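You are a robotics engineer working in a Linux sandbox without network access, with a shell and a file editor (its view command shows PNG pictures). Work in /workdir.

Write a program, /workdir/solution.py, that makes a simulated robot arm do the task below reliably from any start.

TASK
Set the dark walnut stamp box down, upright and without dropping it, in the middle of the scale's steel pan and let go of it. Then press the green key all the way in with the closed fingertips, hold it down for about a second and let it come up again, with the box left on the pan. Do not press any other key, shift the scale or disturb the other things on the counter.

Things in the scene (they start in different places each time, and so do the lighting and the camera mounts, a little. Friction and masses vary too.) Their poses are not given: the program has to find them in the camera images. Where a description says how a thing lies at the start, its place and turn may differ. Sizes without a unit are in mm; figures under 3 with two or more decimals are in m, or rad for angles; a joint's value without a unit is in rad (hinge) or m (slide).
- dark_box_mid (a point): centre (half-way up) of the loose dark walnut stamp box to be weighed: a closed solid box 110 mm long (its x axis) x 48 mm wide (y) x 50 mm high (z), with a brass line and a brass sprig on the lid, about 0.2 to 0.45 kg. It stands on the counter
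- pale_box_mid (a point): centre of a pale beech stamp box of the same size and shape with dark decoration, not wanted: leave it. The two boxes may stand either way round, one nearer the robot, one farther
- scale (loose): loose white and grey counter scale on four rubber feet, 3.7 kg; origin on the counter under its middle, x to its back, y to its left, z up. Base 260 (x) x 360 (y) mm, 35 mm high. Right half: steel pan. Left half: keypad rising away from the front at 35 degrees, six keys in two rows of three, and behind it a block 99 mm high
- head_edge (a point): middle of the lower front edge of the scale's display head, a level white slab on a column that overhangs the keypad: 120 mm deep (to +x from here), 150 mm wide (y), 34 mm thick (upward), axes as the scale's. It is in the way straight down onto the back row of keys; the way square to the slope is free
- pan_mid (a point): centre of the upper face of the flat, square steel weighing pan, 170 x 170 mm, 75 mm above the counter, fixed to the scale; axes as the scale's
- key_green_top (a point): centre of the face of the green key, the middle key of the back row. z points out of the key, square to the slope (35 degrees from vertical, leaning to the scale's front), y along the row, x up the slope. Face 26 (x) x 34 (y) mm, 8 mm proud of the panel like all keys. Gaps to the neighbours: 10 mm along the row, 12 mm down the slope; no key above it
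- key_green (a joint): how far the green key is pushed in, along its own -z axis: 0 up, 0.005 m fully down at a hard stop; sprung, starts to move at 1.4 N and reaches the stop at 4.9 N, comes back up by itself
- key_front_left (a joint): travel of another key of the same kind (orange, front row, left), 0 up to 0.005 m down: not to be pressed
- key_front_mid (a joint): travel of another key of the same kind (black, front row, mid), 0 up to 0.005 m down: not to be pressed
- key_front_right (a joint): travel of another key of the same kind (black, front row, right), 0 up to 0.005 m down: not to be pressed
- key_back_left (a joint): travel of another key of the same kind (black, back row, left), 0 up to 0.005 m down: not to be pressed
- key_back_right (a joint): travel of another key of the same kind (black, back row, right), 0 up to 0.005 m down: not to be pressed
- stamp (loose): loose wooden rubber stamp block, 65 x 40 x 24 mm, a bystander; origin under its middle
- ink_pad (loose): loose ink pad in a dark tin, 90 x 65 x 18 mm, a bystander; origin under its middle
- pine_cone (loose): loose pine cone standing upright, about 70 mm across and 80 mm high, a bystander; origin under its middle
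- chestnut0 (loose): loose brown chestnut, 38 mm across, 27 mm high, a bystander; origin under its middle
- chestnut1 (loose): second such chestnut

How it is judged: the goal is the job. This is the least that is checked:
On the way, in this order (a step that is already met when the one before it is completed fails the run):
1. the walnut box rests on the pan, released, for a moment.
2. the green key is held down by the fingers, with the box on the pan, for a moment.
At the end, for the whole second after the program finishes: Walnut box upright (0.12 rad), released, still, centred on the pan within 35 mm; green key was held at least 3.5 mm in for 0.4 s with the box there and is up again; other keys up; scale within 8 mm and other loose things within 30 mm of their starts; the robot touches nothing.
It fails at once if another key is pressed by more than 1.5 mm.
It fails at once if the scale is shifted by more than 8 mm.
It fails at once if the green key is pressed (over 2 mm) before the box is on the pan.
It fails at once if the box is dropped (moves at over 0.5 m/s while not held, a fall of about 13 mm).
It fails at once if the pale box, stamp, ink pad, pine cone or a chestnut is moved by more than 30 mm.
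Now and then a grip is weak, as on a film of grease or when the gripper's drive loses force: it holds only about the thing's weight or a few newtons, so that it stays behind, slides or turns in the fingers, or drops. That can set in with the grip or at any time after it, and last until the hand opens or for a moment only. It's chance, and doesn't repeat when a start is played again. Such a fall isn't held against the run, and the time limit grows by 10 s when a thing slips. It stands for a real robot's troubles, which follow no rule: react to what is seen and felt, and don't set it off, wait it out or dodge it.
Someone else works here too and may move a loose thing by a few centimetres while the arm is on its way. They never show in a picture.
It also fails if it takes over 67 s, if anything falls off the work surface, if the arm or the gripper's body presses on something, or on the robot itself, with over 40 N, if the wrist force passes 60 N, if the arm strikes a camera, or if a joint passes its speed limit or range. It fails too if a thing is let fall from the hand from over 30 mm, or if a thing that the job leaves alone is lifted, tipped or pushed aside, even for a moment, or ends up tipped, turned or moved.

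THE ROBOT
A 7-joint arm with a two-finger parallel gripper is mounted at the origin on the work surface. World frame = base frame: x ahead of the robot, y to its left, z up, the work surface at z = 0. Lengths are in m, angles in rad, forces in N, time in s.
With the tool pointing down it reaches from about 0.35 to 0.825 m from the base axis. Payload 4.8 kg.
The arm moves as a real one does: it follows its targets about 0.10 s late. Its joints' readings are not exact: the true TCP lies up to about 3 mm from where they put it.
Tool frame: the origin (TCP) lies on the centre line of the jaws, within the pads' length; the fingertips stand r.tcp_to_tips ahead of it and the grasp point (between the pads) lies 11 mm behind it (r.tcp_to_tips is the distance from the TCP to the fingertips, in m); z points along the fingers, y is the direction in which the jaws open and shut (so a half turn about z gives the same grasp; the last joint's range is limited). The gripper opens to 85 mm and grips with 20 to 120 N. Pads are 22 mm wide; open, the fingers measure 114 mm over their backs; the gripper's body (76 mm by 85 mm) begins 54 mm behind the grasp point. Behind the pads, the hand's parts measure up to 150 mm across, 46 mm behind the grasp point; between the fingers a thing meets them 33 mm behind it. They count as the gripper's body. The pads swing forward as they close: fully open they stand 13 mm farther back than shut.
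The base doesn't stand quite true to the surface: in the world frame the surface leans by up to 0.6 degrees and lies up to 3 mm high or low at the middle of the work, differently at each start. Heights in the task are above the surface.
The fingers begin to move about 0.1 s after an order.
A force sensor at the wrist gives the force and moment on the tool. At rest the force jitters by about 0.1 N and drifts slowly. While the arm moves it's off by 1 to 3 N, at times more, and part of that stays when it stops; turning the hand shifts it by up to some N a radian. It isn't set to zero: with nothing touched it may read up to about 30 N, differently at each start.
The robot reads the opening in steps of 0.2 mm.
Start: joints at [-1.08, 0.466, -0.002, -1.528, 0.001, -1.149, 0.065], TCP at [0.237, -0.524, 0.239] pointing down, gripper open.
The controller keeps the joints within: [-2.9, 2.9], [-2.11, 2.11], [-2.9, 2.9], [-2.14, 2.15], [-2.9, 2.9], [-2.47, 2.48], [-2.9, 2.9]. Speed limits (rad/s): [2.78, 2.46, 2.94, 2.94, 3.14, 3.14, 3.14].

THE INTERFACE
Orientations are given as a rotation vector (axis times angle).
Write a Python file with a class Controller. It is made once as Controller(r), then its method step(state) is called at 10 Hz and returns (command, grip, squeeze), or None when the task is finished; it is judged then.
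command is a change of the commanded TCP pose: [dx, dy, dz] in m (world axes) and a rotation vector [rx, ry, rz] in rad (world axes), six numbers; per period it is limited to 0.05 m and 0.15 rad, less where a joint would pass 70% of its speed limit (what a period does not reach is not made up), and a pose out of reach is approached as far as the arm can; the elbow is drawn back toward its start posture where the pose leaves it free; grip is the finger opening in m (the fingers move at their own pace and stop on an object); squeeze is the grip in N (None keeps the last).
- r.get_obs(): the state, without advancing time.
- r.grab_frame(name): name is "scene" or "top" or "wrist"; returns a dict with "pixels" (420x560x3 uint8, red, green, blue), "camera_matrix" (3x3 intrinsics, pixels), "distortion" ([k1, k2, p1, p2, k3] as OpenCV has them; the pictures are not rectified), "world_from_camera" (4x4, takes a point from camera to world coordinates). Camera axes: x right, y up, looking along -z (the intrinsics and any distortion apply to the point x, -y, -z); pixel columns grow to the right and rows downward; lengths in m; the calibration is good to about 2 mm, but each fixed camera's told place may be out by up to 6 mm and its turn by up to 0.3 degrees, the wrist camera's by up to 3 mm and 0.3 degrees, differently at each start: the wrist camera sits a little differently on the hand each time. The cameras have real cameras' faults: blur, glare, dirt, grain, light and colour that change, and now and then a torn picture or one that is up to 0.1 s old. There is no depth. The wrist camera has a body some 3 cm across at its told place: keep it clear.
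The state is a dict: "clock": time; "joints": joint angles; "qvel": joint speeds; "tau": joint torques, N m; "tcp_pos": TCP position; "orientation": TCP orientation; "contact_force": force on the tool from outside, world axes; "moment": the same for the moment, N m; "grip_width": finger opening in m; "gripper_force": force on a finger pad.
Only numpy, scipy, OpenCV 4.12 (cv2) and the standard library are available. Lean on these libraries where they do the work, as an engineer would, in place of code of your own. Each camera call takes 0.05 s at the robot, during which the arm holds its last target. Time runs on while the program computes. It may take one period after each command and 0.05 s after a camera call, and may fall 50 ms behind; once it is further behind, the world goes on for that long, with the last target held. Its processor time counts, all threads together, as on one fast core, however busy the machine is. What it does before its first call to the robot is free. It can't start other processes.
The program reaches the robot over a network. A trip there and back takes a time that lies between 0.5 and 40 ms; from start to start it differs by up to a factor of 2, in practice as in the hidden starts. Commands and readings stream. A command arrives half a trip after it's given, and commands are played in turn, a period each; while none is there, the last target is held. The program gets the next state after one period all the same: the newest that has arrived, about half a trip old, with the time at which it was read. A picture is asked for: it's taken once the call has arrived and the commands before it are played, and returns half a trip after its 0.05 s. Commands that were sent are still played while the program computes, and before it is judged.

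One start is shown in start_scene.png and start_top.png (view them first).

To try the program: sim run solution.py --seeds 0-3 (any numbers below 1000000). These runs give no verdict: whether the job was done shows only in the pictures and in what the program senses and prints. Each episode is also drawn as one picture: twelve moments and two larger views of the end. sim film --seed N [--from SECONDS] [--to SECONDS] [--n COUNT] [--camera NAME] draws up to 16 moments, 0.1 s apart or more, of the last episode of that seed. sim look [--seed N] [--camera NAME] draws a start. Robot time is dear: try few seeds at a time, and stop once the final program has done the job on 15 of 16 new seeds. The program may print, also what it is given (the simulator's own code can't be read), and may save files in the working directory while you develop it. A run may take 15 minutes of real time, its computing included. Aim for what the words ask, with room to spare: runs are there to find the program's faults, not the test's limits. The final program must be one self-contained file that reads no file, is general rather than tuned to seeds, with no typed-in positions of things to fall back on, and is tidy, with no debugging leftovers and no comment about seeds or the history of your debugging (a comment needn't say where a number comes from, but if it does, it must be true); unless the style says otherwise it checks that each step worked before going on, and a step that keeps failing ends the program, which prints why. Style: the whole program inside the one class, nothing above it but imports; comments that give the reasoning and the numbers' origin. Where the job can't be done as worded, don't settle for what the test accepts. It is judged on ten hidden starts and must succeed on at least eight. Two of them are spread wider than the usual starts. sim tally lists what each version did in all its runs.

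```bash
cd /workdir; ls -la; sim --help; python3 -c "import cv2,scipy,numpy;print(cv2.__version__,scipy.__version__,numpy.__version__)"; nproc
```

View /workdir/start_scene.png

View /workdir/start_top.png

```text
total 712
drwxr-xr-x  3 agent agent   4096 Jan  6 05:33 .
drwxr-xr-x 23 root  root    4096 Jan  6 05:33 ..
drwxr-xr-x  2 agent agent   4096 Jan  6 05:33 pics
-rw-r--r--  1 agent agent 381881 Jan  1  1970 start_scene.png
-rw-r--r--  1 agent agent 331722 Jan  1  1970 start_top.png
usage: sim [-h] {run,look,film,tally} ...

positional arguments:
  {run,look,film,tally}

options:
  -h, --help            show this help message and exit
4.12.0 1.16.1 2.3.5
4
```

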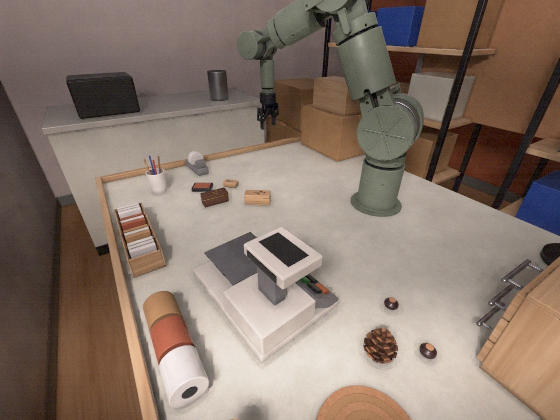

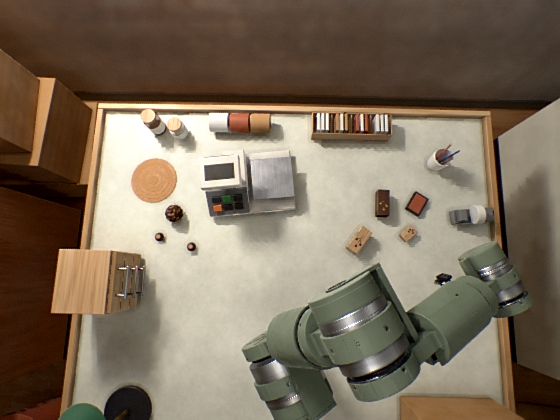

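```bash
cd /workdir; sim run --help; sim look --help; sim film --help; sim tally; ls pics; for s in 1 2 3; do sim look --seed $s --camera top; done; sim look --seed 1 --camera wrist
```

```text
usage: sim run [-h] [--seeds SEEDS] [--film] program

positional arguments:
  program

options:
  -h, --help     show this help message and exit
  --seeds SEEDS
  --film
usage: sim look [-h] [--seed SEED] [--camera CAMERA]

options:
  -h, --help       show this help message and exit
  --seed SEED
  --camera CAMERA
usage: sim film [-h] [--seed SEED] [--from START] [--to STOP] [--n N]
                [--camera CAMERA]

options:
  -h, --help       show this help message and exit
  --seed SEED
  --from START
  --to STOP
  --n N
  --camera CAMERA
no runs yet
picture: /workdir/pics/look_1.png
picture: /workdir/pics/look_2.png
picture: /workdir/pics/look_3.png
picture: /workdir/pics/look_4.png
```

```bash
cd /workdir; for s in 4 5 6 7 8 9; do sim look --seed $s --camera top; done; python3 -c "
import cv2,numpy as np
ims=[cv2.imread(f'pics/look_{i}.png') for i in [1,2,3,4,5,6,7,8,9,10]]
print([i.shape for i in ims])
ims=[cv2.resize(i,(560,420)) for i in ims]
cv2.imwrite('m.png',np.vstack([np.hstack(ims[i:i+3]) for i in (0,3,6)]))"
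```

View /workdir/m.png

```text
picture: /workdir/pics/look_5.png
picture: /workdir/pics/look_6.png
picture: /workdir/pics/look_7.png
picture: /workdir/pics/look_8.png
picture: /workdir/pics/look_9.png
picture: /workdir/pics/look_10.png
[(420, 560, 3), (420, 560, 3), (420, 560, 3), (420, 560, 3), (420, 560, 3), (420, 560, 3), (420, 560, 3), (420, 560, 3), (420, 560, 3), (420, 560, 3)]
```

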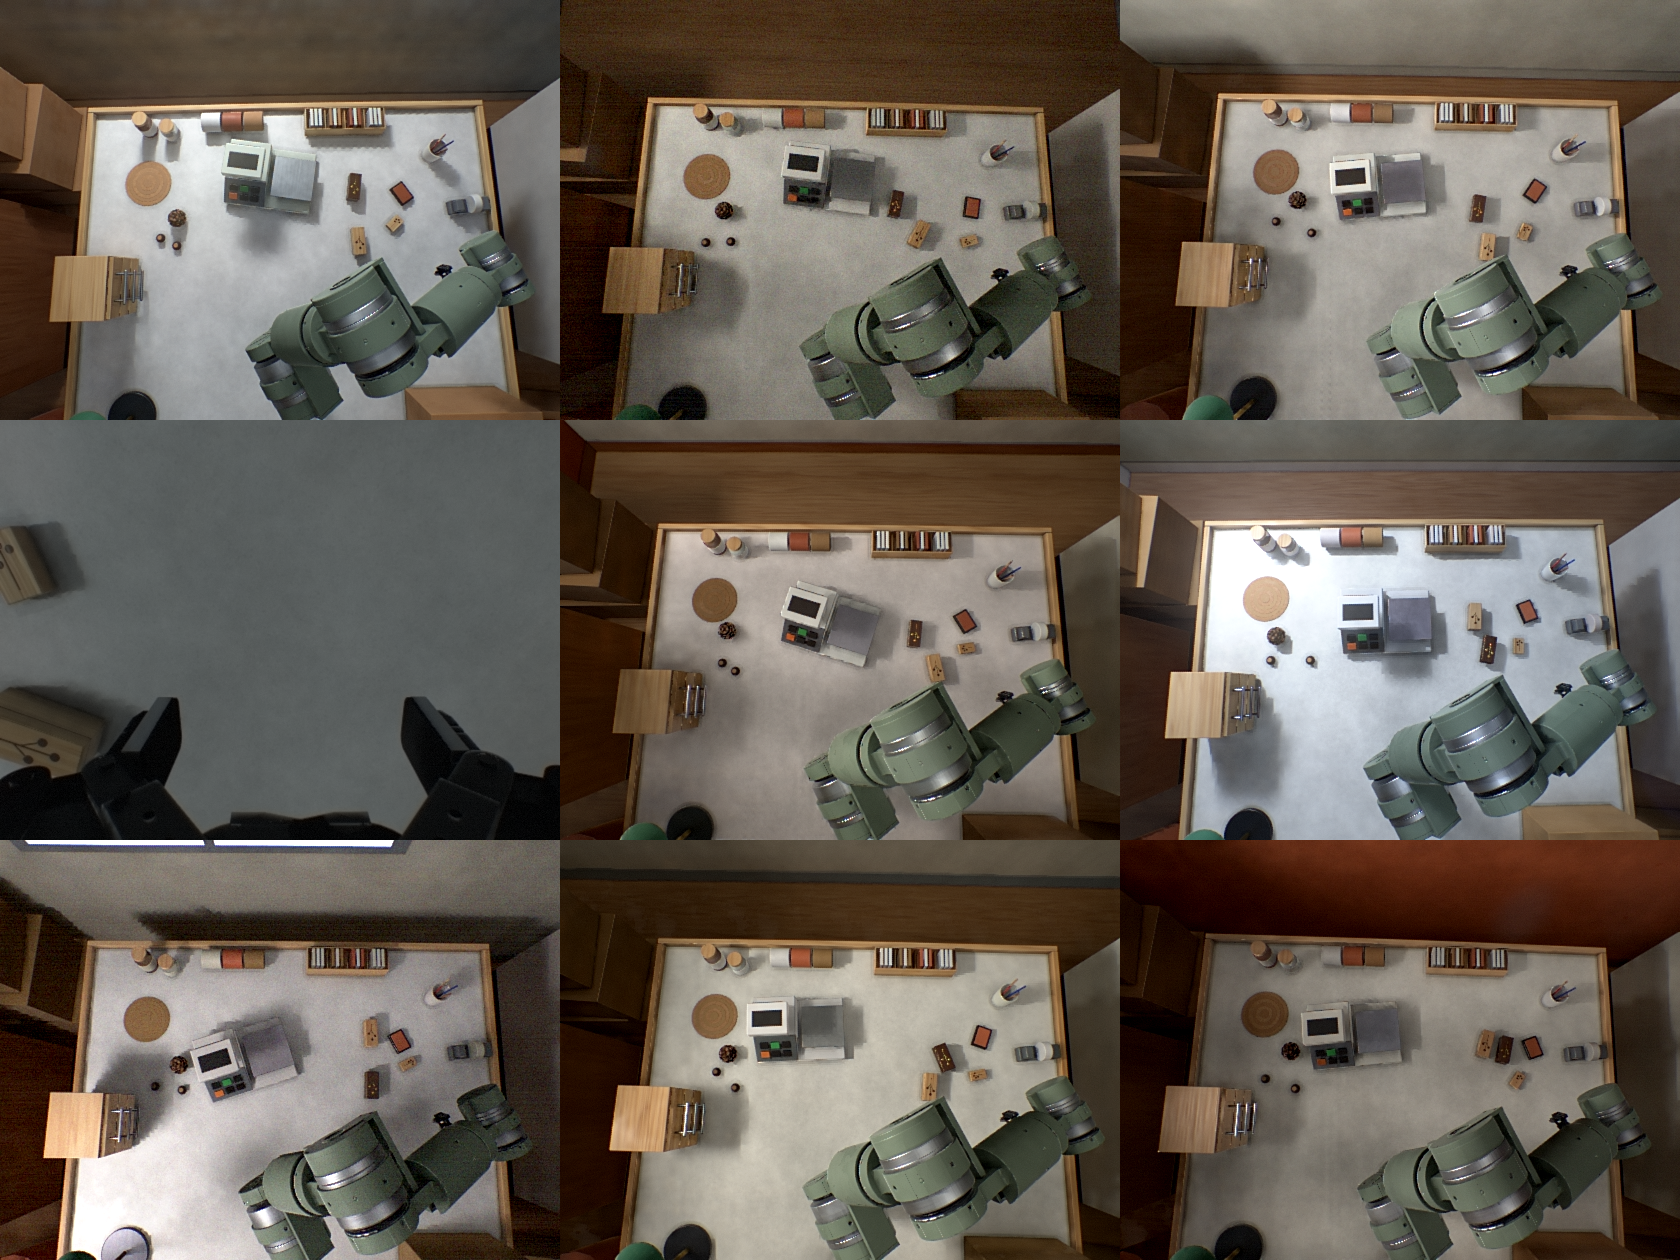

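```bash
cd /workdir; mkdir -p data; cat > probe0.py <<'E'
import numpy as np, pickle, time
from scipy.spatial.transform import Rotation as R
class Controller:
    def __init__(s,r): s.r=r
    def step(s,st):
        np.set_printoptions(precision=4,suppress=True)
        print(st, s.r.tcp_to_tips, [a for a in dir(s.r) if not a.startswith('_')])
        T=np.eye(4);T[:3,:3]=R.from_rotvec(st['orientation']).as_matrix();T[:3,3]=st['tcp_pos']
        print(T)
        for n in ('top','scene','wrist'):
            f=s.r.grab_frame(n)
            print(n,{k:v for k,v in f.items() if k!='pixels'})
        print(np.linalg.inv(T)@f['world_from_camera'])
        return None
E
sim run probe0.py --seeds 0
```

```text
seed 0: ran (1.49 s)
  peaks (forces smoothed over 0.04 s; joint_speed as a share of its limit): {'wrist_N': 0.1, 'joint_speed': 0.0}
  printed:
    {'clock': 0.0, 'joints': array([-1.0796,  0.4662, -0.0015, -1.5282,  0.0009, -1.1488,  0.0646]), 'qvel': array([-0.0013, -0.0006, -0.0009,  0.    ,  0.0001,  0.0009,  0.0003]), 'tau': array([ -0.297 , -73.582 ,  -4.5781,  27.2978,  -1.2304,  -0.0023,
             0.0144]), 'tcp_pos': array([ 0.2368, -0.5234,  0.2386]), 'orientation': array([-2.6392,  1.7026,  0.002 ]), 'contact_force': array([ 2.3274,  4.4274, -7.4129]), 'moment': array([ 0.1375, -0.0109,  0.0352]), 'gripper_force': 0.0, 'grip_width': 0.08532} 0.008 ['Unreachable', 'get_obs', 'grab_frame', 'tcp_to_tips']
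    [[ 0.4122 -0.9111 -0.0006  0.2368]
     [-0.9111 -0.4122  0.0014 -0.5234]
     [-0.0016 -0.     -1.      0.2386]
     [ 0.      0.      0.      1.    ]]
    top {'camera_matrix': array([[342.9737,   0.    , 283.7088],
           [  0.    , 342.5712, 212.5975],
           [  0.    ,   0.    ,   1.    ]]), 'distortion': array([-0.0529,  0.0582,  0.0001,  0.0002, -0.0191]), 'world_from_camera': array([[-0.0073,  0.9877, -0.1564,  0.3138],
           [-1.    , -0.0079, -0.003 ,  0.0072],
           [-0.0042,  0.1564,  0.9877,  1.4077],
           [ 0.    ,  0.    ,  0.    ,  1.    ]])}
    scene {'camera_matrix': array([[288.9833,   0.    , 279.5   ],
           [  0.    , 288.9833, 209.5   ],
           [  0.    ,   0.    ,   1.    ]]), 'distortion': array([-0.0033,  0.0014,  0.    ,  0.    ,  0.    ]), 'world_from_camera': array([[-0.849 , -0.3039,  0.4322,  0.9185],
           [ 0.5282, -0.5062,  0.6817,  0.6852],
           [ 0.0116,  0.8071,  0.5903,  0.6938],
           [ 0.    ,  0.    ,  0.    ,  1.    ]])}
    wrist {'camera_matrix': array([[377.6033,   0.    , 279.5   ],
           [  0.    , 378.9567, 209.5   ],
           [  0.    ,   0.    ,   1.    ]]), 'distortion': array([-0.0654,  0.06  ,  0.    ,  0.    ,  0.    ]), 'world_from_camera': array([[-0.9113,  0.3944,  0.1178,  0.2729],
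           [-0.4117, -0.8729, -0.2618, -0.5874],
           [-0.0004, -0.2871,  0.9579,  0.3722],
           [ 0.    ,  0.    ,  0.    ,  1.    ]])}
    [[-0.0006  0.9583  0.2856  0.073 ]
     [ 1.      0.0005  0.0006 -0.0065]
     [ 0.0004  0.2856 -0.9583 -0.1337]
     [ 0.      0.      0.      1.    ]]
1 run
```

```bash
cd /workdir; cat > probe1.py <<'E'
import numpy as np, pickle, time, cv2, os
from scipy.spatial.transform import Rotation as R
class Controller:
    def __init__(s,r):
        s.r=r; s.g=s.run(); s.grip=0.085; s.fr=[]; s.log=[]
    def step(s,st):
        s.st=st; s.log.append(st)
        c=next(s.g,None)
        if c is None:
            pickle.dump((s.fr,s.log),open('/workdir/data/p1_%d.pkl'%len(os.listdir('/workdir/data')),'wb')); return None
        return c,s.grip,40
    def ori(s,yaw,tilt=0): return R.from_euler('z',yaw)*R.from_euler('y',-tilt)*R.from_euler('x',np.pi)
    def move(s,p,q):
        p=np.array(p);p0=s.p;q0=s.q;w=(q*q0.inv()).as_rotvec()
        n=int(max(np.linalg.norm(p-p0)/0.025,np.linalg.norm(w)/0.07,3)*1.3)+1
        u=np.diff((1-np.cos(np.linspace(0,np.pi,n+1)))/2)
        for d in u: yield np.r_[(p-p0)*d,w*d]
        s.p=p;s.q=q
        for i in range(4): yield np.zeros(6)
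        print(round(s.st['clock'],1),(s.st['tcp_pos']-p).round(4),(R.from_rotvec(s.st['orientation'])*q.inv()).as_rotvec().round(4),s.st['joints'].round(2),s.st['contact_force'].round(1))
    def snap(s,n='wrist'):
        f=s.r.grab_frame(n);f['name']=n;f['st']=s.st;s.fr.append(f);return f
    def run(s):
        s.p=s.st['tcp_pos'].copy();s.q=R.from_rotvec(s.st['orientation'])
        f=s.snap('top');s.snap('scene')
        im=cv2.GaussianBlur(f['pixels'].astype(np.float32),(0,0),1.5)
        g=(im[...,1]-np.maximum(im[...,0],im[...,2]))[120:250,150:350]
        v,u=np.unravel_index(g.argmax(),g.shape)
        x=cv2.undistortPoints(np.array([[[u+150.,v+120.]]]),f['camera_matrix'],f['distortion'])[0,0]
        T=f['world_from_camera'];d=T[:3,:3]@[x[0],-x[1],-1];k=T[:3,3]+d*(0.085-T[2,3])/d[2]
        print(k)
        yield from s.move([0.52,-0.33,0.25],s.ori(-0.3));s.snap()
        yield from s.move([0.56,-0.35,0.13],s.ori(0));s.snap()
        yield from s.move([0.56,-0.3,0.3],s.ori(0));s.snap()
        yield from s.move(k+[0.03,-0.18,0.22],s.ori(0));s.snap()
        yield from s.move(k+[0.03,-0.05,0.28],s.ori(0));s.snap()
        s.grip=0
        yield from s.move(k+[-0.1,-0.15,0.2],s.ori(0.6,0.5));s.snap()
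        yield from s.move(k+[-0.1,0.15,0.2],s.ori(-0.6,0.5));s.snap()
        yield from s.move(k+[-0.12,0,0.17],s.ori(0,0.61));s.snap()
        yield from s.move(k+[-0.07,0,0.1],s.ori(0,0.61));s.snap();s.snap('scene');s.snap('top')
        yield from s.move(k+[-0.16,0,0.06],s.ori(0,1.0));s.snap()
E
sim run probe1.py --seeds 0; ls data pics
cat > mont.py <<'E'
import cv2,numpy as np
def mont(ims,fn='m.png',c=3):
    ims=list(ims)
    while len(ims)%c: ims.append(ims[0]*0)
    cv2.imwrite(fn,np.vstack([np.hstack(ims[i:i+c]) for i in range(0,len(ims),c)])[...,::-1])
E
python3 -c "
import pickle;from mont import *
fr,l=pickle.load(open('data/p1_0.pkl','rb'));mont([f['pixels'] for f in fr[2:]])"
```

View /workdir/m.png

```text
seed 0: ran (18.29 s)
  peaks (forces smoothed over 0.04 s; joint_speed as a share of its limit): {'wrist_N': 1.55, 'joint_speed': 0.71}
  printed:
    [0.61484155 0.14765611 0.085     ]
    2.3 [-0.0006 -0.0023  0.0021] [-0.0057 -0.0011  0.0011] [-0.64  0.49  0.2  -1.45 -0.11 -1.21 -0.13] [-2.7  3.6 -7.3]
    3.5 [-0.001  -0.0043  0.0032] [-0.0058 -0.002  -0.0007] [-0.63  0.69  0.2  -1.43 -0.15 -1.03 -0.4 ] [-4.   2.1 -7.4]
    5.0 [-0.0004 -0.0005  0.0008] [-0.0002 -0.0014 -0.0021] [-0.54  0.51  0.18 -1.29 -0.09 -1.35 -0.37] [-3.6  2.2 -7.8]
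    6.9 [ 0.0001 -0.0016  0.0009] [-0.0019 -0.0019 -0.0025] [-0.11  0.52  0.19 -1.25 -0.1  -1.38  0.08] [-4.   2.3 -7.3]
    8.2 [-0.     -0.0008  0.0017] [ 0.0003 -0.0027 -0.0014] [ 0.08  0.52  0.22 -1.11 -0.11 -1.53  0.28] [-3.8  2.2 -7.4]
    10.1 [ 0.0008 -0.0018  0.0013] [-0.0002 -0.0017 -0.0011] [-0.15  0.1  -0.04 -1.94  0.5  -0.8  -1.09] [-4.  -0.6 -9.8]
    12.9 [-0.0009 -0.0223  0.0008] [0.0045 0.0048 0.0733] [ 0.84  0.35 -0.02 -1.78 -0.58 -0.98  1.68] [-0.5  3.7 -9.7]
    14.6 [-0.0027 -0.017  -0.0027] [-0.0101  0.0162  0.0642] [ 1.24  0.31 -0.79 -2.14 -0.18 -0.24  0.63] [ -2.7   1.7 -10. ]
    15.5 [-0.0003 -0.0168  0.0005] [-0.005   0.0095  0.0619] [ 0.89  0.45 -0.54 -2.12 -0.03 -0.06  0.44] [ -2.9   1.7 -10.1]
    16.9 [0.0531 0.0091 0.0511] [-0.0391  0.1994  0.0464] [ 1.16  0.48 -0.68 -2.14  1.13  0.15 -0.6 ] [ -1.7   1.6 -10.9]
seed 0 drawn, picture: /workdir/pics/film_2_0.png
1 run
data:
p1_0.pkl

pics:
film_2_0.png
look_1.png
look_10.png
look_2.png
look_3.png
look_4.png
look_5.png
look_6.png
look_7.png
look_8.png
look_9.png
```

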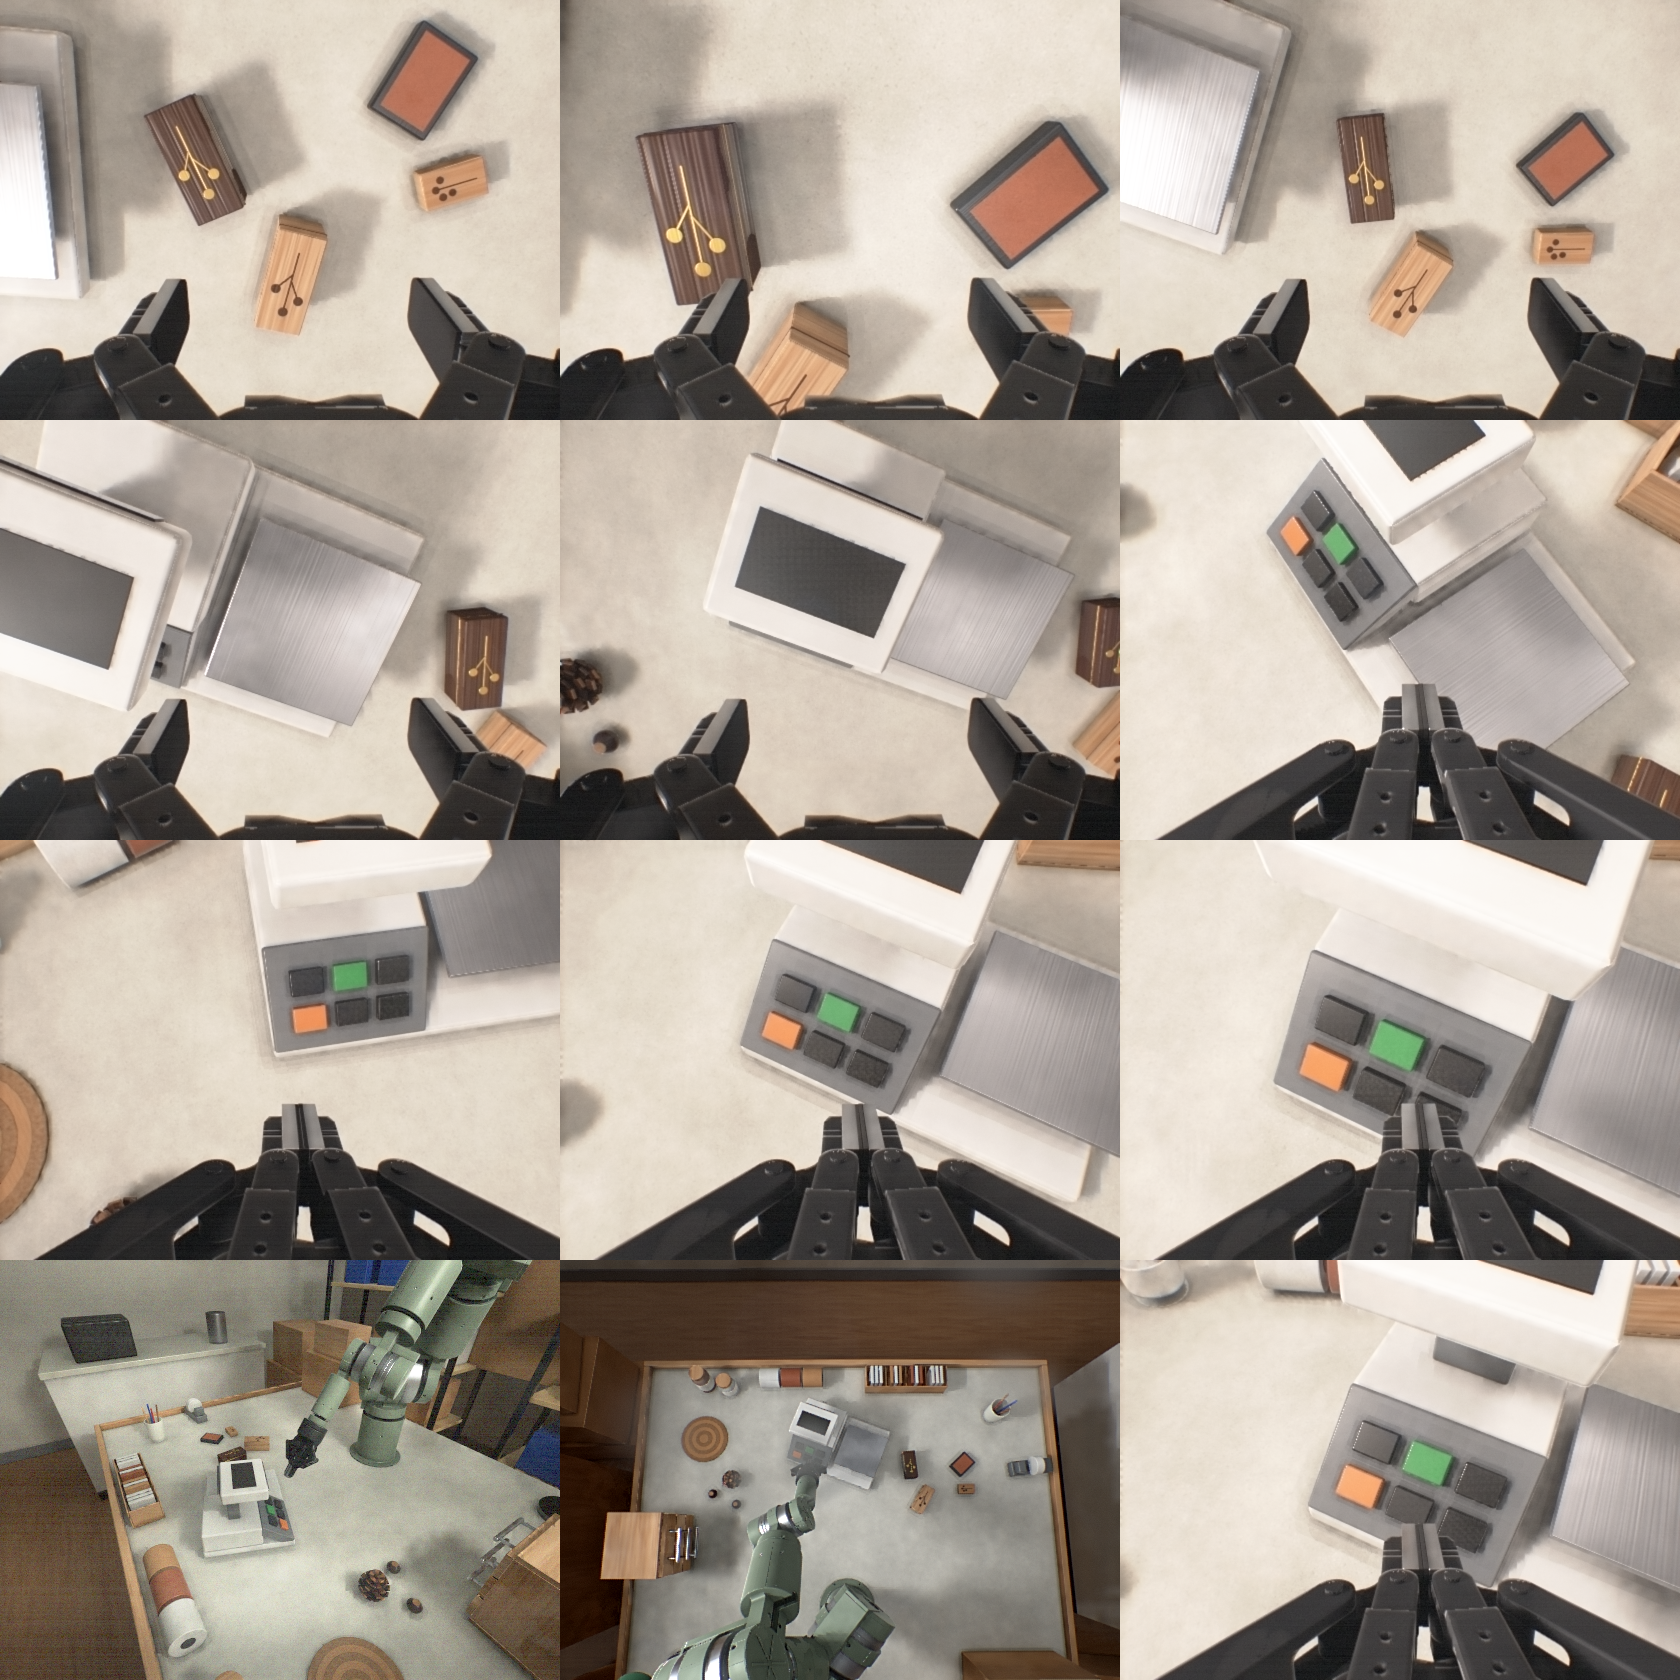

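```bash
cd /workdir; cat > kin.py <<'E'
import pickle,numpy as np
from scipy.spatial.transform import Rotation as R
from scipy.optimize import least_squares
np.set_printoptions(precision=4,suppress=True,linewidth=150)
fr,l=pickle.load(open('data/p1_0.pkl','rb'))
Q=np.array([s['joints'] for s in l]);P=np.array([s['tcp_pos'] for s in l]);O=R.from_rotvec([s['orientation'] for s in l])
import itertools
def rots(Q,sg):
    r=R.identity(len(Q));out=[]
    for i in range(7):
        a=np.zeros((len(Q),3));a[:,2 if i%2==0 else 1]=Q[:,i]*sg[i]
        r=r*R.from_rotvec(a);out.append(r)
    return out
best=[]
for sg in itertools.product([1,-1],repeat=7):
    e=rots(Q,sg)[-1].inv()*O;m=e.mean();best.append(((e*m.inv()).magnitude().mean(),sg,m.as_rotvec()))
best.sort(key=lambda x:x[0]);print(best[:2])
rs=rots(Q,best[0][1])
A=np.concatenate([np.tile(np.eye(3)[:,2:],(len(Q),1,1))]+[rs[i].as_matrix()[:,:,[0,2]] for i in (1,2,3,4,5)][0:0]+[rs[i].as_matrix() for i in (2,4,6)],2)
x,*_=np.linalg.lstsq(A.reshape(-1,A.shape[2]),P.ravel(),rcond=None);print(x,np.abs(A@x-P).max())
for f in fr:
    if f['name']=='wrist':
        T=np.eye(4);T[:3,:3]=R.from_rotvec(f['st']['orientation']).as_matrix();T[:3,3]=f['st']['tcp_pos'];M=np.linalg.inv(T)@f['world_from_camera'];print(M[:3,3],R.from_matrix(M[:3,:3]).as_rotvec())
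for s in l[:50]: print(round(s['clock'],2),s['tcp_pos'],s['contact_force'],s['qvel'].round(2))
E
python3 kin.py
python3 -c "
import pickle,cv2;from mont import *
fr,l=pickle.load(open('data/p1_0.pkl','rb'));mont([cv2.resize(fr[i]['pixels'],None,fx=2,fy=2,interpolation=cv2.INTER_CUBIC) for i in (7,9,10,5)],c=2)"
```

View /workdir/m.png

```text
[(np.float64(5.698511422758152e-16), (1, 1, 1, -1, 1, -1, 1), array([0.    , 0.    , 3.1416])), (np.float64(0.4410231482482112), (1, 1, 1, 1, 1, 1, 1), array([-1.6946,  0.0339,  2.6451]))]
[ 0.3277  0.0316  0.0107  0.4036  0.0286 -0.0555  0.3955 -0.0316 -0.0023  0.2515] 0.03960688120101352
[ 0.073  -0.0066 -0.1337] [2.0656 2.0672 0.3025]
[ 0.0729 -0.0063 -0.1341] [2.0652 2.0666 0.3009]
[ 0.073  -0.0064 -0.1336] [2.0652 2.0669 0.3022]
[ 0.073  -0.0063 -0.1339] [2.0651 2.067  0.3014]
[ 0.0729 -0.0062 -0.1337] [2.0648 2.0671 0.3017]
[ 0.0729 -0.0065 -0.1337] [2.0653 2.0669 0.3019]
[ 0.0729 -0.0064 -0.1335] [2.0653 2.0667 0.3021]
[ 0.073  -0.0063 -0.1338] [2.0652 2.0672 0.302 ]
[ 0.0731 -0.0068 -0.134 ] [2.0663 2.0672 0.3022]
[ 0.0729 -0.0063 -0.1337] [2.0653 2.0666 0.3017]
0.0 [ 0.2368 -0.5234  0.2386] [ 2.3274  4.4274 -7.4129] [-0. -0. -0.  0.  0.  0.  0.]
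0.22 [ 0.2368 -0.5234  0.2386] [ 2.285   4.4725 -7.509 ] [-0.  0. -0.  0. -0. -0.  0.]
0.32 [ 0.2373 -0.5233  0.2386] [ 1.8054  4.2592 -7.2691] [ 0.03 -0.   -0.    0.    0.   -0.    0.  ]
0.42 [ 0.2427 -0.5207  0.2388] [ 0.8396  3.7077 -7.4491] [ 0.13 -0.03  0.06 -0.04 -0.   -0.   -0.05]
0.52 [ 0.2538 -0.5126  0.2387] [ 1.5989  4.3282 -8.1306] [ 0.21 -0.08  0.11 -0.11 -0.07  0.   -0.07]
0.62 [ 0.2685 -0.502   0.2395] [ 0.6768  4.6297 -8.081 ] [ 0.27 -0.11  0.12 -0.11 -0.06  0.03 -0.09]
0.72 [ 0.2863 -0.4899  0.2415] [ 0.2264  3.7522 -7.6338] [ 0.3  -0.1   0.15 -0.09 -0.07  0.01 -0.1 ]
0.82 [ 0.3066 -0.4764  0.2434] [-0.6606  4.3012 -6.9399] [ 0.33 -0.08  0.17 -0.06 -0.07 -0.   -0.11]
0.92 [ 0.329  -0.4614  0.2446] [ 0.0626  3.8892 -8.7223] [ 0.35 -0.05  0.19 -0.04 -0.08 -0.   -0.13]
1.02 [ 0.3533 -0.4456  0.2455] [ 1.175   4.5435 -7.6011] [ 0.37 -0.02  0.21  0.   -0.09  0.   -0.13]
1.12 [ 0.3778 -0.4286  0.2455] [-0.6529  4.6897 -7.7336] [ 0.36 -0.    0.22  0.   -0.1  -0.01 -0.14]
1.22 [ 0.4001 -0.4093  0.2454] [ 0.1409  4.89   -8.825 ] [ 0.35 -0.    0.22  0.03 -0.1  -0.07 -0.14]
1.32 [ 0.4231 -0.392   0.2477] [-2.3079  4.3213 -8.0953] [ 0.33  0.03  0.21  0.14 -0.1  -0.08 -0.15]
1.42 [ 0.4461 -0.3769  0.2501] [-1.6793  4.1104 -8.3701] [ 0.3   0.08  0.19  0.18 -0.1  -0.09 -0.15]
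1.52 [ 0.4667 -0.3632  0.2512] [-1.145   5.0146 -7.7442] [ 0.26  0.13  0.16  0.22 -0.09 -0.12 -0.14]
1.62 [ 0.4852 -0.3523  0.251 ] [-1.9105  4.5375 -6.9209] [ 0.22  0.16  0.12  0.23 -0.08 -0.1  -0.13]
1.72 [ 0.5    -0.3434  0.2495] [-1.4608  4.6225 -7.6948] [ 0.18  0.14  0.08  0.18 -0.06 -0.09 -0.11]
1.82 [ 0.5105 -0.3364  0.2483] [-2.1084  3.8104 -8.1732] [ 0.14  0.09  0.04  0.13 -0.03 -0.06 -0.08]
1.92 [ 0.5172 -0.332   0.2485] [-1.8485  3.2905 -7.473 ] [ 0.09  0.04  0.    0.08 -0.   -0.03 -0.06]
2.02 [ 0.5212 -0.3293  0.2497] [-2.1529  3.6764 -7.6029] [ 0.06  0.   -0.01  0.04 -0.   -0.01 -0.03]
2.12 [ 0.5215 -0.3297  0.2507] [-2.5509  3.5166 -7.5034] [ 0.04  0.   -0.09  0.02  0.   -0.01 -0.02]
2.22 [ 0.5196 -0.3322  0.2516] [-3.0357  3.1177 -7.6162] [ 0.04  0.   -0.09  0.02  0.   -0.   -0.02]
2.32 [ 0.5194 -0.3323  0.2521] [-2.7069  3.635  -7.3267] [ 0.04  0.01 -0.06  0.02  0.07 -0.   -0.02]
2.48 [ 0.52   -0.3312  0.2512] [-2.6463  3.2227 -7.4274] [ 0.02  0.03 -0.01  0.    0.01  0.   -0.09]
2.58 [ 0.5209 -0.3311  0.2473] [-3.7405  3.6599 -6.5378] [ 0.01  0.12 -0.01  0.   -0.    0.19 -0.26]
2.68 [ 0.5285 -0.3339  0.2355] [-3.0888  3.2993 -7.0311] [ 0.    0.27 -0.   -0.   -0.    0.32 -0.43]
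2.78 [ 0.5366 -0.3384  0.2141] [-2.0413  2.7976 -8.1188] [-0.    0.42  0.06  0.   -0.16  0.39 -0.52]
2.88 [ 0.5457 -0.341   0.1858] [-2.7305  1.6134 -7.1441] [-0.    0.48  0.1  -0.   -0.15  0.37 -0.52]
2.98 [ 0.552  -0.342   0.1564] [-2.9664  1.3355 -7.6586] [-0.02  0.43  0.07 -0.   -0.13  0.29 -0.42]
3.08 [ 0.5543 -0.3426  0.133 ] [-2.9474  3.2622 -8.2219] [-0.    0.29  0.02  0.03 -0.07  0.16 -0.24]
3.18 [ 0.5565 -0.3445  0.1227] [-3.6775  1.8066 -8.9871] [ 0.    0.07 -0.    0.05 -0.02  0.06 -0.1 ]
3.28 [ 0.5594 -0.3463  0.1244] [-3.2962  2.2302 -7.8832] [ 0.   -0.05 -0.02  0.04  0.    0.01 -0.04]
3.38 [ 0.5598 -0.3505  0.1293] [-3.7817  1.902  -7.8473] [ 0.   -0.06 -0.08  0.02 -0.    0.   -0.03]
3.48 [ 0.559  -0.3543  0.1332] [-3.9577  2.1314 -7.3555] [ 0.03 -0.03 -0.07  0.02  0.    0.   -0.03]
3.65 [ 0.5602 -0.3527  0.1342] [-3.9736  1.9978 -7.8874] [ 0.03 -0.   -0.02  0.01  0.03  0.   -0.01]
3.75 [ 0.5616 -0.3506  0.1349] [-3.0184  1.6677 -8.4897] [ 0.06 -0.02 -0.04  0.03  0.07 -0.09 -0.01]
3.85 [ 0.5593 -0.3459  0.1412] [-3.3371  1.7479 -8.5685] [ 0.08 -0.14 -0.04  0.06  0.08 -0.28  0.  ]
3.95 [ 0.5588 -0.3403  0.1581] [-3.7582  2.3834 -8.8508] [ 0.1  -0.29 -0.02  0.1   0.08 -0.36 -0.  ]
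4.05 [ 0.5598 -0.3339  0.1836] [-3.4207  1.8253 -7.6532] [ 0.1  -0.35 -0.    0.15  0.08 -0.44  0.05]
4.15 [ 0.5607 -0.3267  0.2125] [-3.3227  1.0876 -8.0229] [ 0.1  -0.35  0.    0.2   0.07 -0.49  0.06]
4.25 [ 0.5609 -0.3195  0.2409] [-3.6182  1.2934 -6.7034] [ 0.1  -0.3   0.    0.23  0.06 -0.48  0.06]
4.35 [ 0.561  -0.3131  0.2663] [-3.5742  1.6125 -7.8303] [ 0.09 -0.23  0.    0.23  0.04 -0.42  0.06]
4.45 [ 0.5611 -0.3078  0.2866] [-3.3488  2.6836 -7.5264] [ 0.07 -0.15  0.    0.2   0.03 -0.32  0.04]
4.55 [ 0.5615 -0.3038  0.2999] [-3.2999  2.8599 -7.1223] [ 0.05 -0.07  0.    0.12  0.03 -0.19  0.02]
4.65 [ 0.5619 -0.301   0.3042] [-3.5976  2.1266 -7.8901] [ 0.03  0.   -0.    0.03  0.02 -0.06  0.  ]
4.75 [ 0.5616 -0.2997  0.3041] [-3.7369  1.9432 -7.3449] [ 0.02  0.01 -0.04 -0.    0.02 -0.01  0.  ]
4.85 [ 0.5602 -0.3002  0.3026] [-3.6423  1.7301 -7.6129] [ 0.02  0.03 -0.05 -0.    0.02 -0.    0.  ]
4.95 [ 0.5596 -0.3005  0.3008] [-3.6492  2.186  -7.773 ] [ 0.02  0.03 -0.04  0.02  0.02 -0.    0.  ]
5.11 [ 0.5602 -0.3004  0.3   ] [-3.9587  1.7474 -7.6523] [ 0.02  0.   -0.02  0.    0.01 -0.    0.  ]
5.21 [ 0.5611 -0.298   0.3   ] [-3.9079  1.0341 -7.664 ] [ 0.09 -0.   -0.03 -0.    0.02  0.    0.07]
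```

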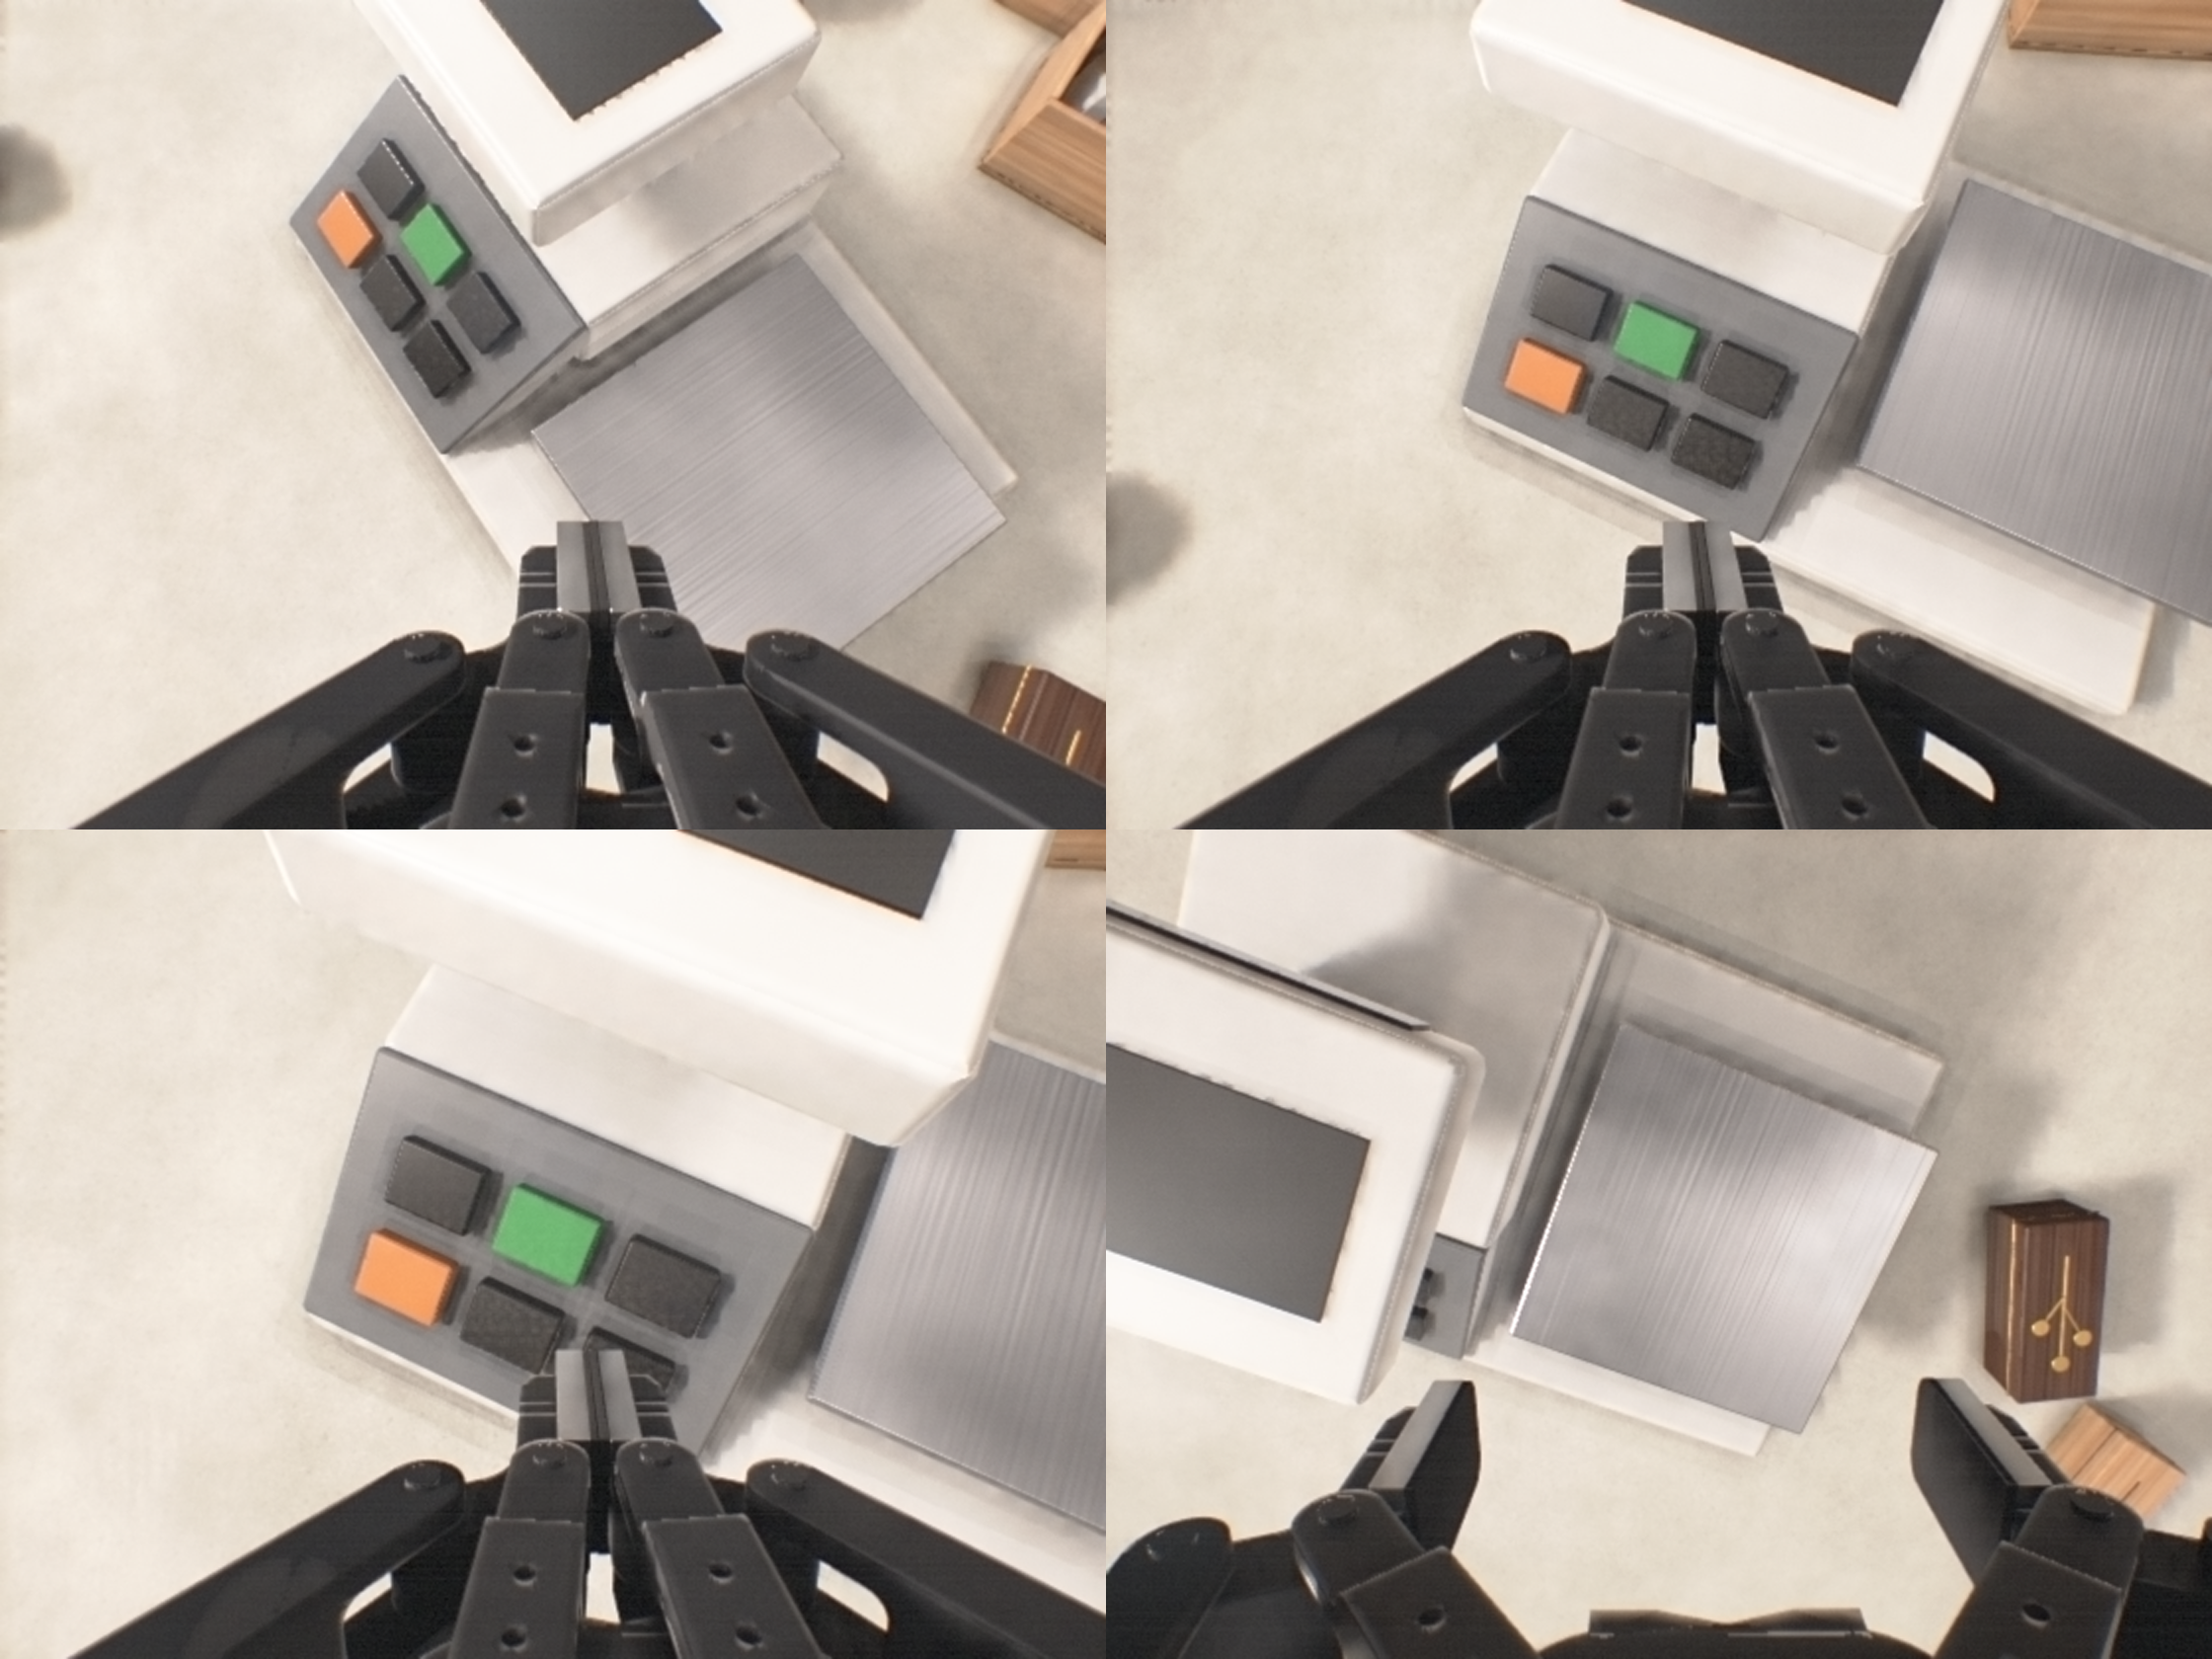

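```bash
cd /workdir; cat >> kin.py <<'E'
print('----')
A=np.concatenate([np.tile(np.eye(3)[:,2:],(len(Q),1,1))]+[rs[i].as_matrix()[:,:,c] for i,c in ((0,[0,1]),(1,[0,2]),(2,[0,1]),(3,[0,2]),(4,[0,1]),(5,[0,2]),(6,[0,1]))],2)
x,*_=np.linalg.lstsq(A.reshape(-1,A.shape[2]),P.ravel(),rcond=None);print(x,np.abs(A@x-P).max())
E
python3 kin.py | sed -n '/----/,$p'
cat > tri.py <<'E'
import pickle,numpy as np,cv2
np.set_printoptions(precision=4,suppress=True,linewidth=150)
fr,l=pickle.load(open('data/p1_0.pkl','rb'))
off={7:(0,0),9:(1120,0),10:(0,840),5:(1120,840)}
def ray(i,uv):
    f=fr[i];uv=((np.array(uv)*2240/2212-off[i])+.5)/2-.5
    x=cv2.undistortPoints(uv.reshape(1,1,2),f['camera_matrix'],f['distortion'])[0,0]
    T=f['world_from_camera'];d=T[:3,:3]@[x[0],-x[1],-1];return T[:3,3],d/np.linalg.norm(d)
def tri(o):
    A=0;b=0;rs=[ray(i,uv) for i,uv in o.items()]
    for c,d in rs: M=np.eye(3)-np.outer(d,d);A=A+M;b=b+M@c
    p=np.linalg.solve(A,b);return p,max(np.linalg.norm(np.cross(p-c,d)) for c,d in rs)
pts=dict(
pBL={7:(400,74),9:(1528,196),10:(380,1047)},pBR={7:(585,326),9:(1858,335),10:(813,1229),5:(1486,1248)},
pFL={7:(290,221),9:(1463,406),10:(305,1306)},pFR={7:(443,453),9:(1763,541),5:(1464,1358)},
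green={7:(432,243),9:(1655,338),10:(548,1232)},orange={7:(343,228),9:(1543,375),10:(402,1277)},
panFL={7:(531,433),9:(1860,465),10:(808,1396),5:(1511,1335)},panBL={7:(796,254),9:(1966,180),5:(1622,1023)},panBR={7:(1005,519),5:(1938,1153)},
dFR={7:(575,121),9:(1897,105),10:(921,919),5:(1322,1322)},dBR={7:(722,29),5:(1371,1140)},
headtopFR={7:(535,210),9:(1922,205),10:(972,1076),5:(1362,1400)},headlowFR={7:(540,245),9:(1893,254),10:(890,1145)},
baseBR={7:(1017,480),5:(1944,1063)},baseFR={9:(2130,712),5:(1760,1453)})
P={k:tri(v) for k,v in pts.items()}
y=P['pBL'][0]-P['pBR'][0]+P['panBL'][0]-P['panBR'][0];yaw=np.arctan2(y[1],y[0])-np.pi/2;print(yaw)
c,s=np.cos(yaw),np.sin(yaw);Rm=np.array([[c,s,0],[-s,c,0],[0,0,1]]);o=P['green'][0]*[1,1,0];print(o)
for k,(p,e) in P.items(): print(k,Rm@(p-o),round(e,4))
E
python3 tri.py
```

```text
----
[ 0.3471  0.      0.1096 -0.      0.4634  0.     -0.0833  0.      0.4012  0.     -0.0638  0.      0.3576 -0.      0.    ] 8.881784197001252e-16
-0.37598563109612737
[0.613  0.1442 0.    ]
pBL [0.0348 0.0837 0.1006] 0.0003
pBR [ 0.0355 -0.0829  0.1003] 0.0008
pFL [-0.0563  0.0852  0.0341] 0.0009
pFR [-0.0554 -0.0839  0.0408] 0.0008
green [0.     0.     0.0877] 0.0009
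orange [-0.0329  0.0445  0.0677] 0.0004
panFL [-0.0127 -0.1071  0.0785] 0.0012
panBL [ 0.1553 -0.106   0.0758] 0.0013
panBR [ 0.1545 -0.2726  0.0789] 0.0006
dFR [ 0.0419 -0.0572  0.2278] 0.0016
dBR [ 0.1017 -0.0574  0.2297] 0.0005
headtopFR [ 0.0164 -0.0748  0.2237] 0.001
headlowFR [ 0.0179 -0.0743  0.1934] 0.0008
baseBR [ 0.1984 -0.2725  0.0345] 0.0011
baseFR [-0.0547 -0.274   0.0329] 0.0003
```

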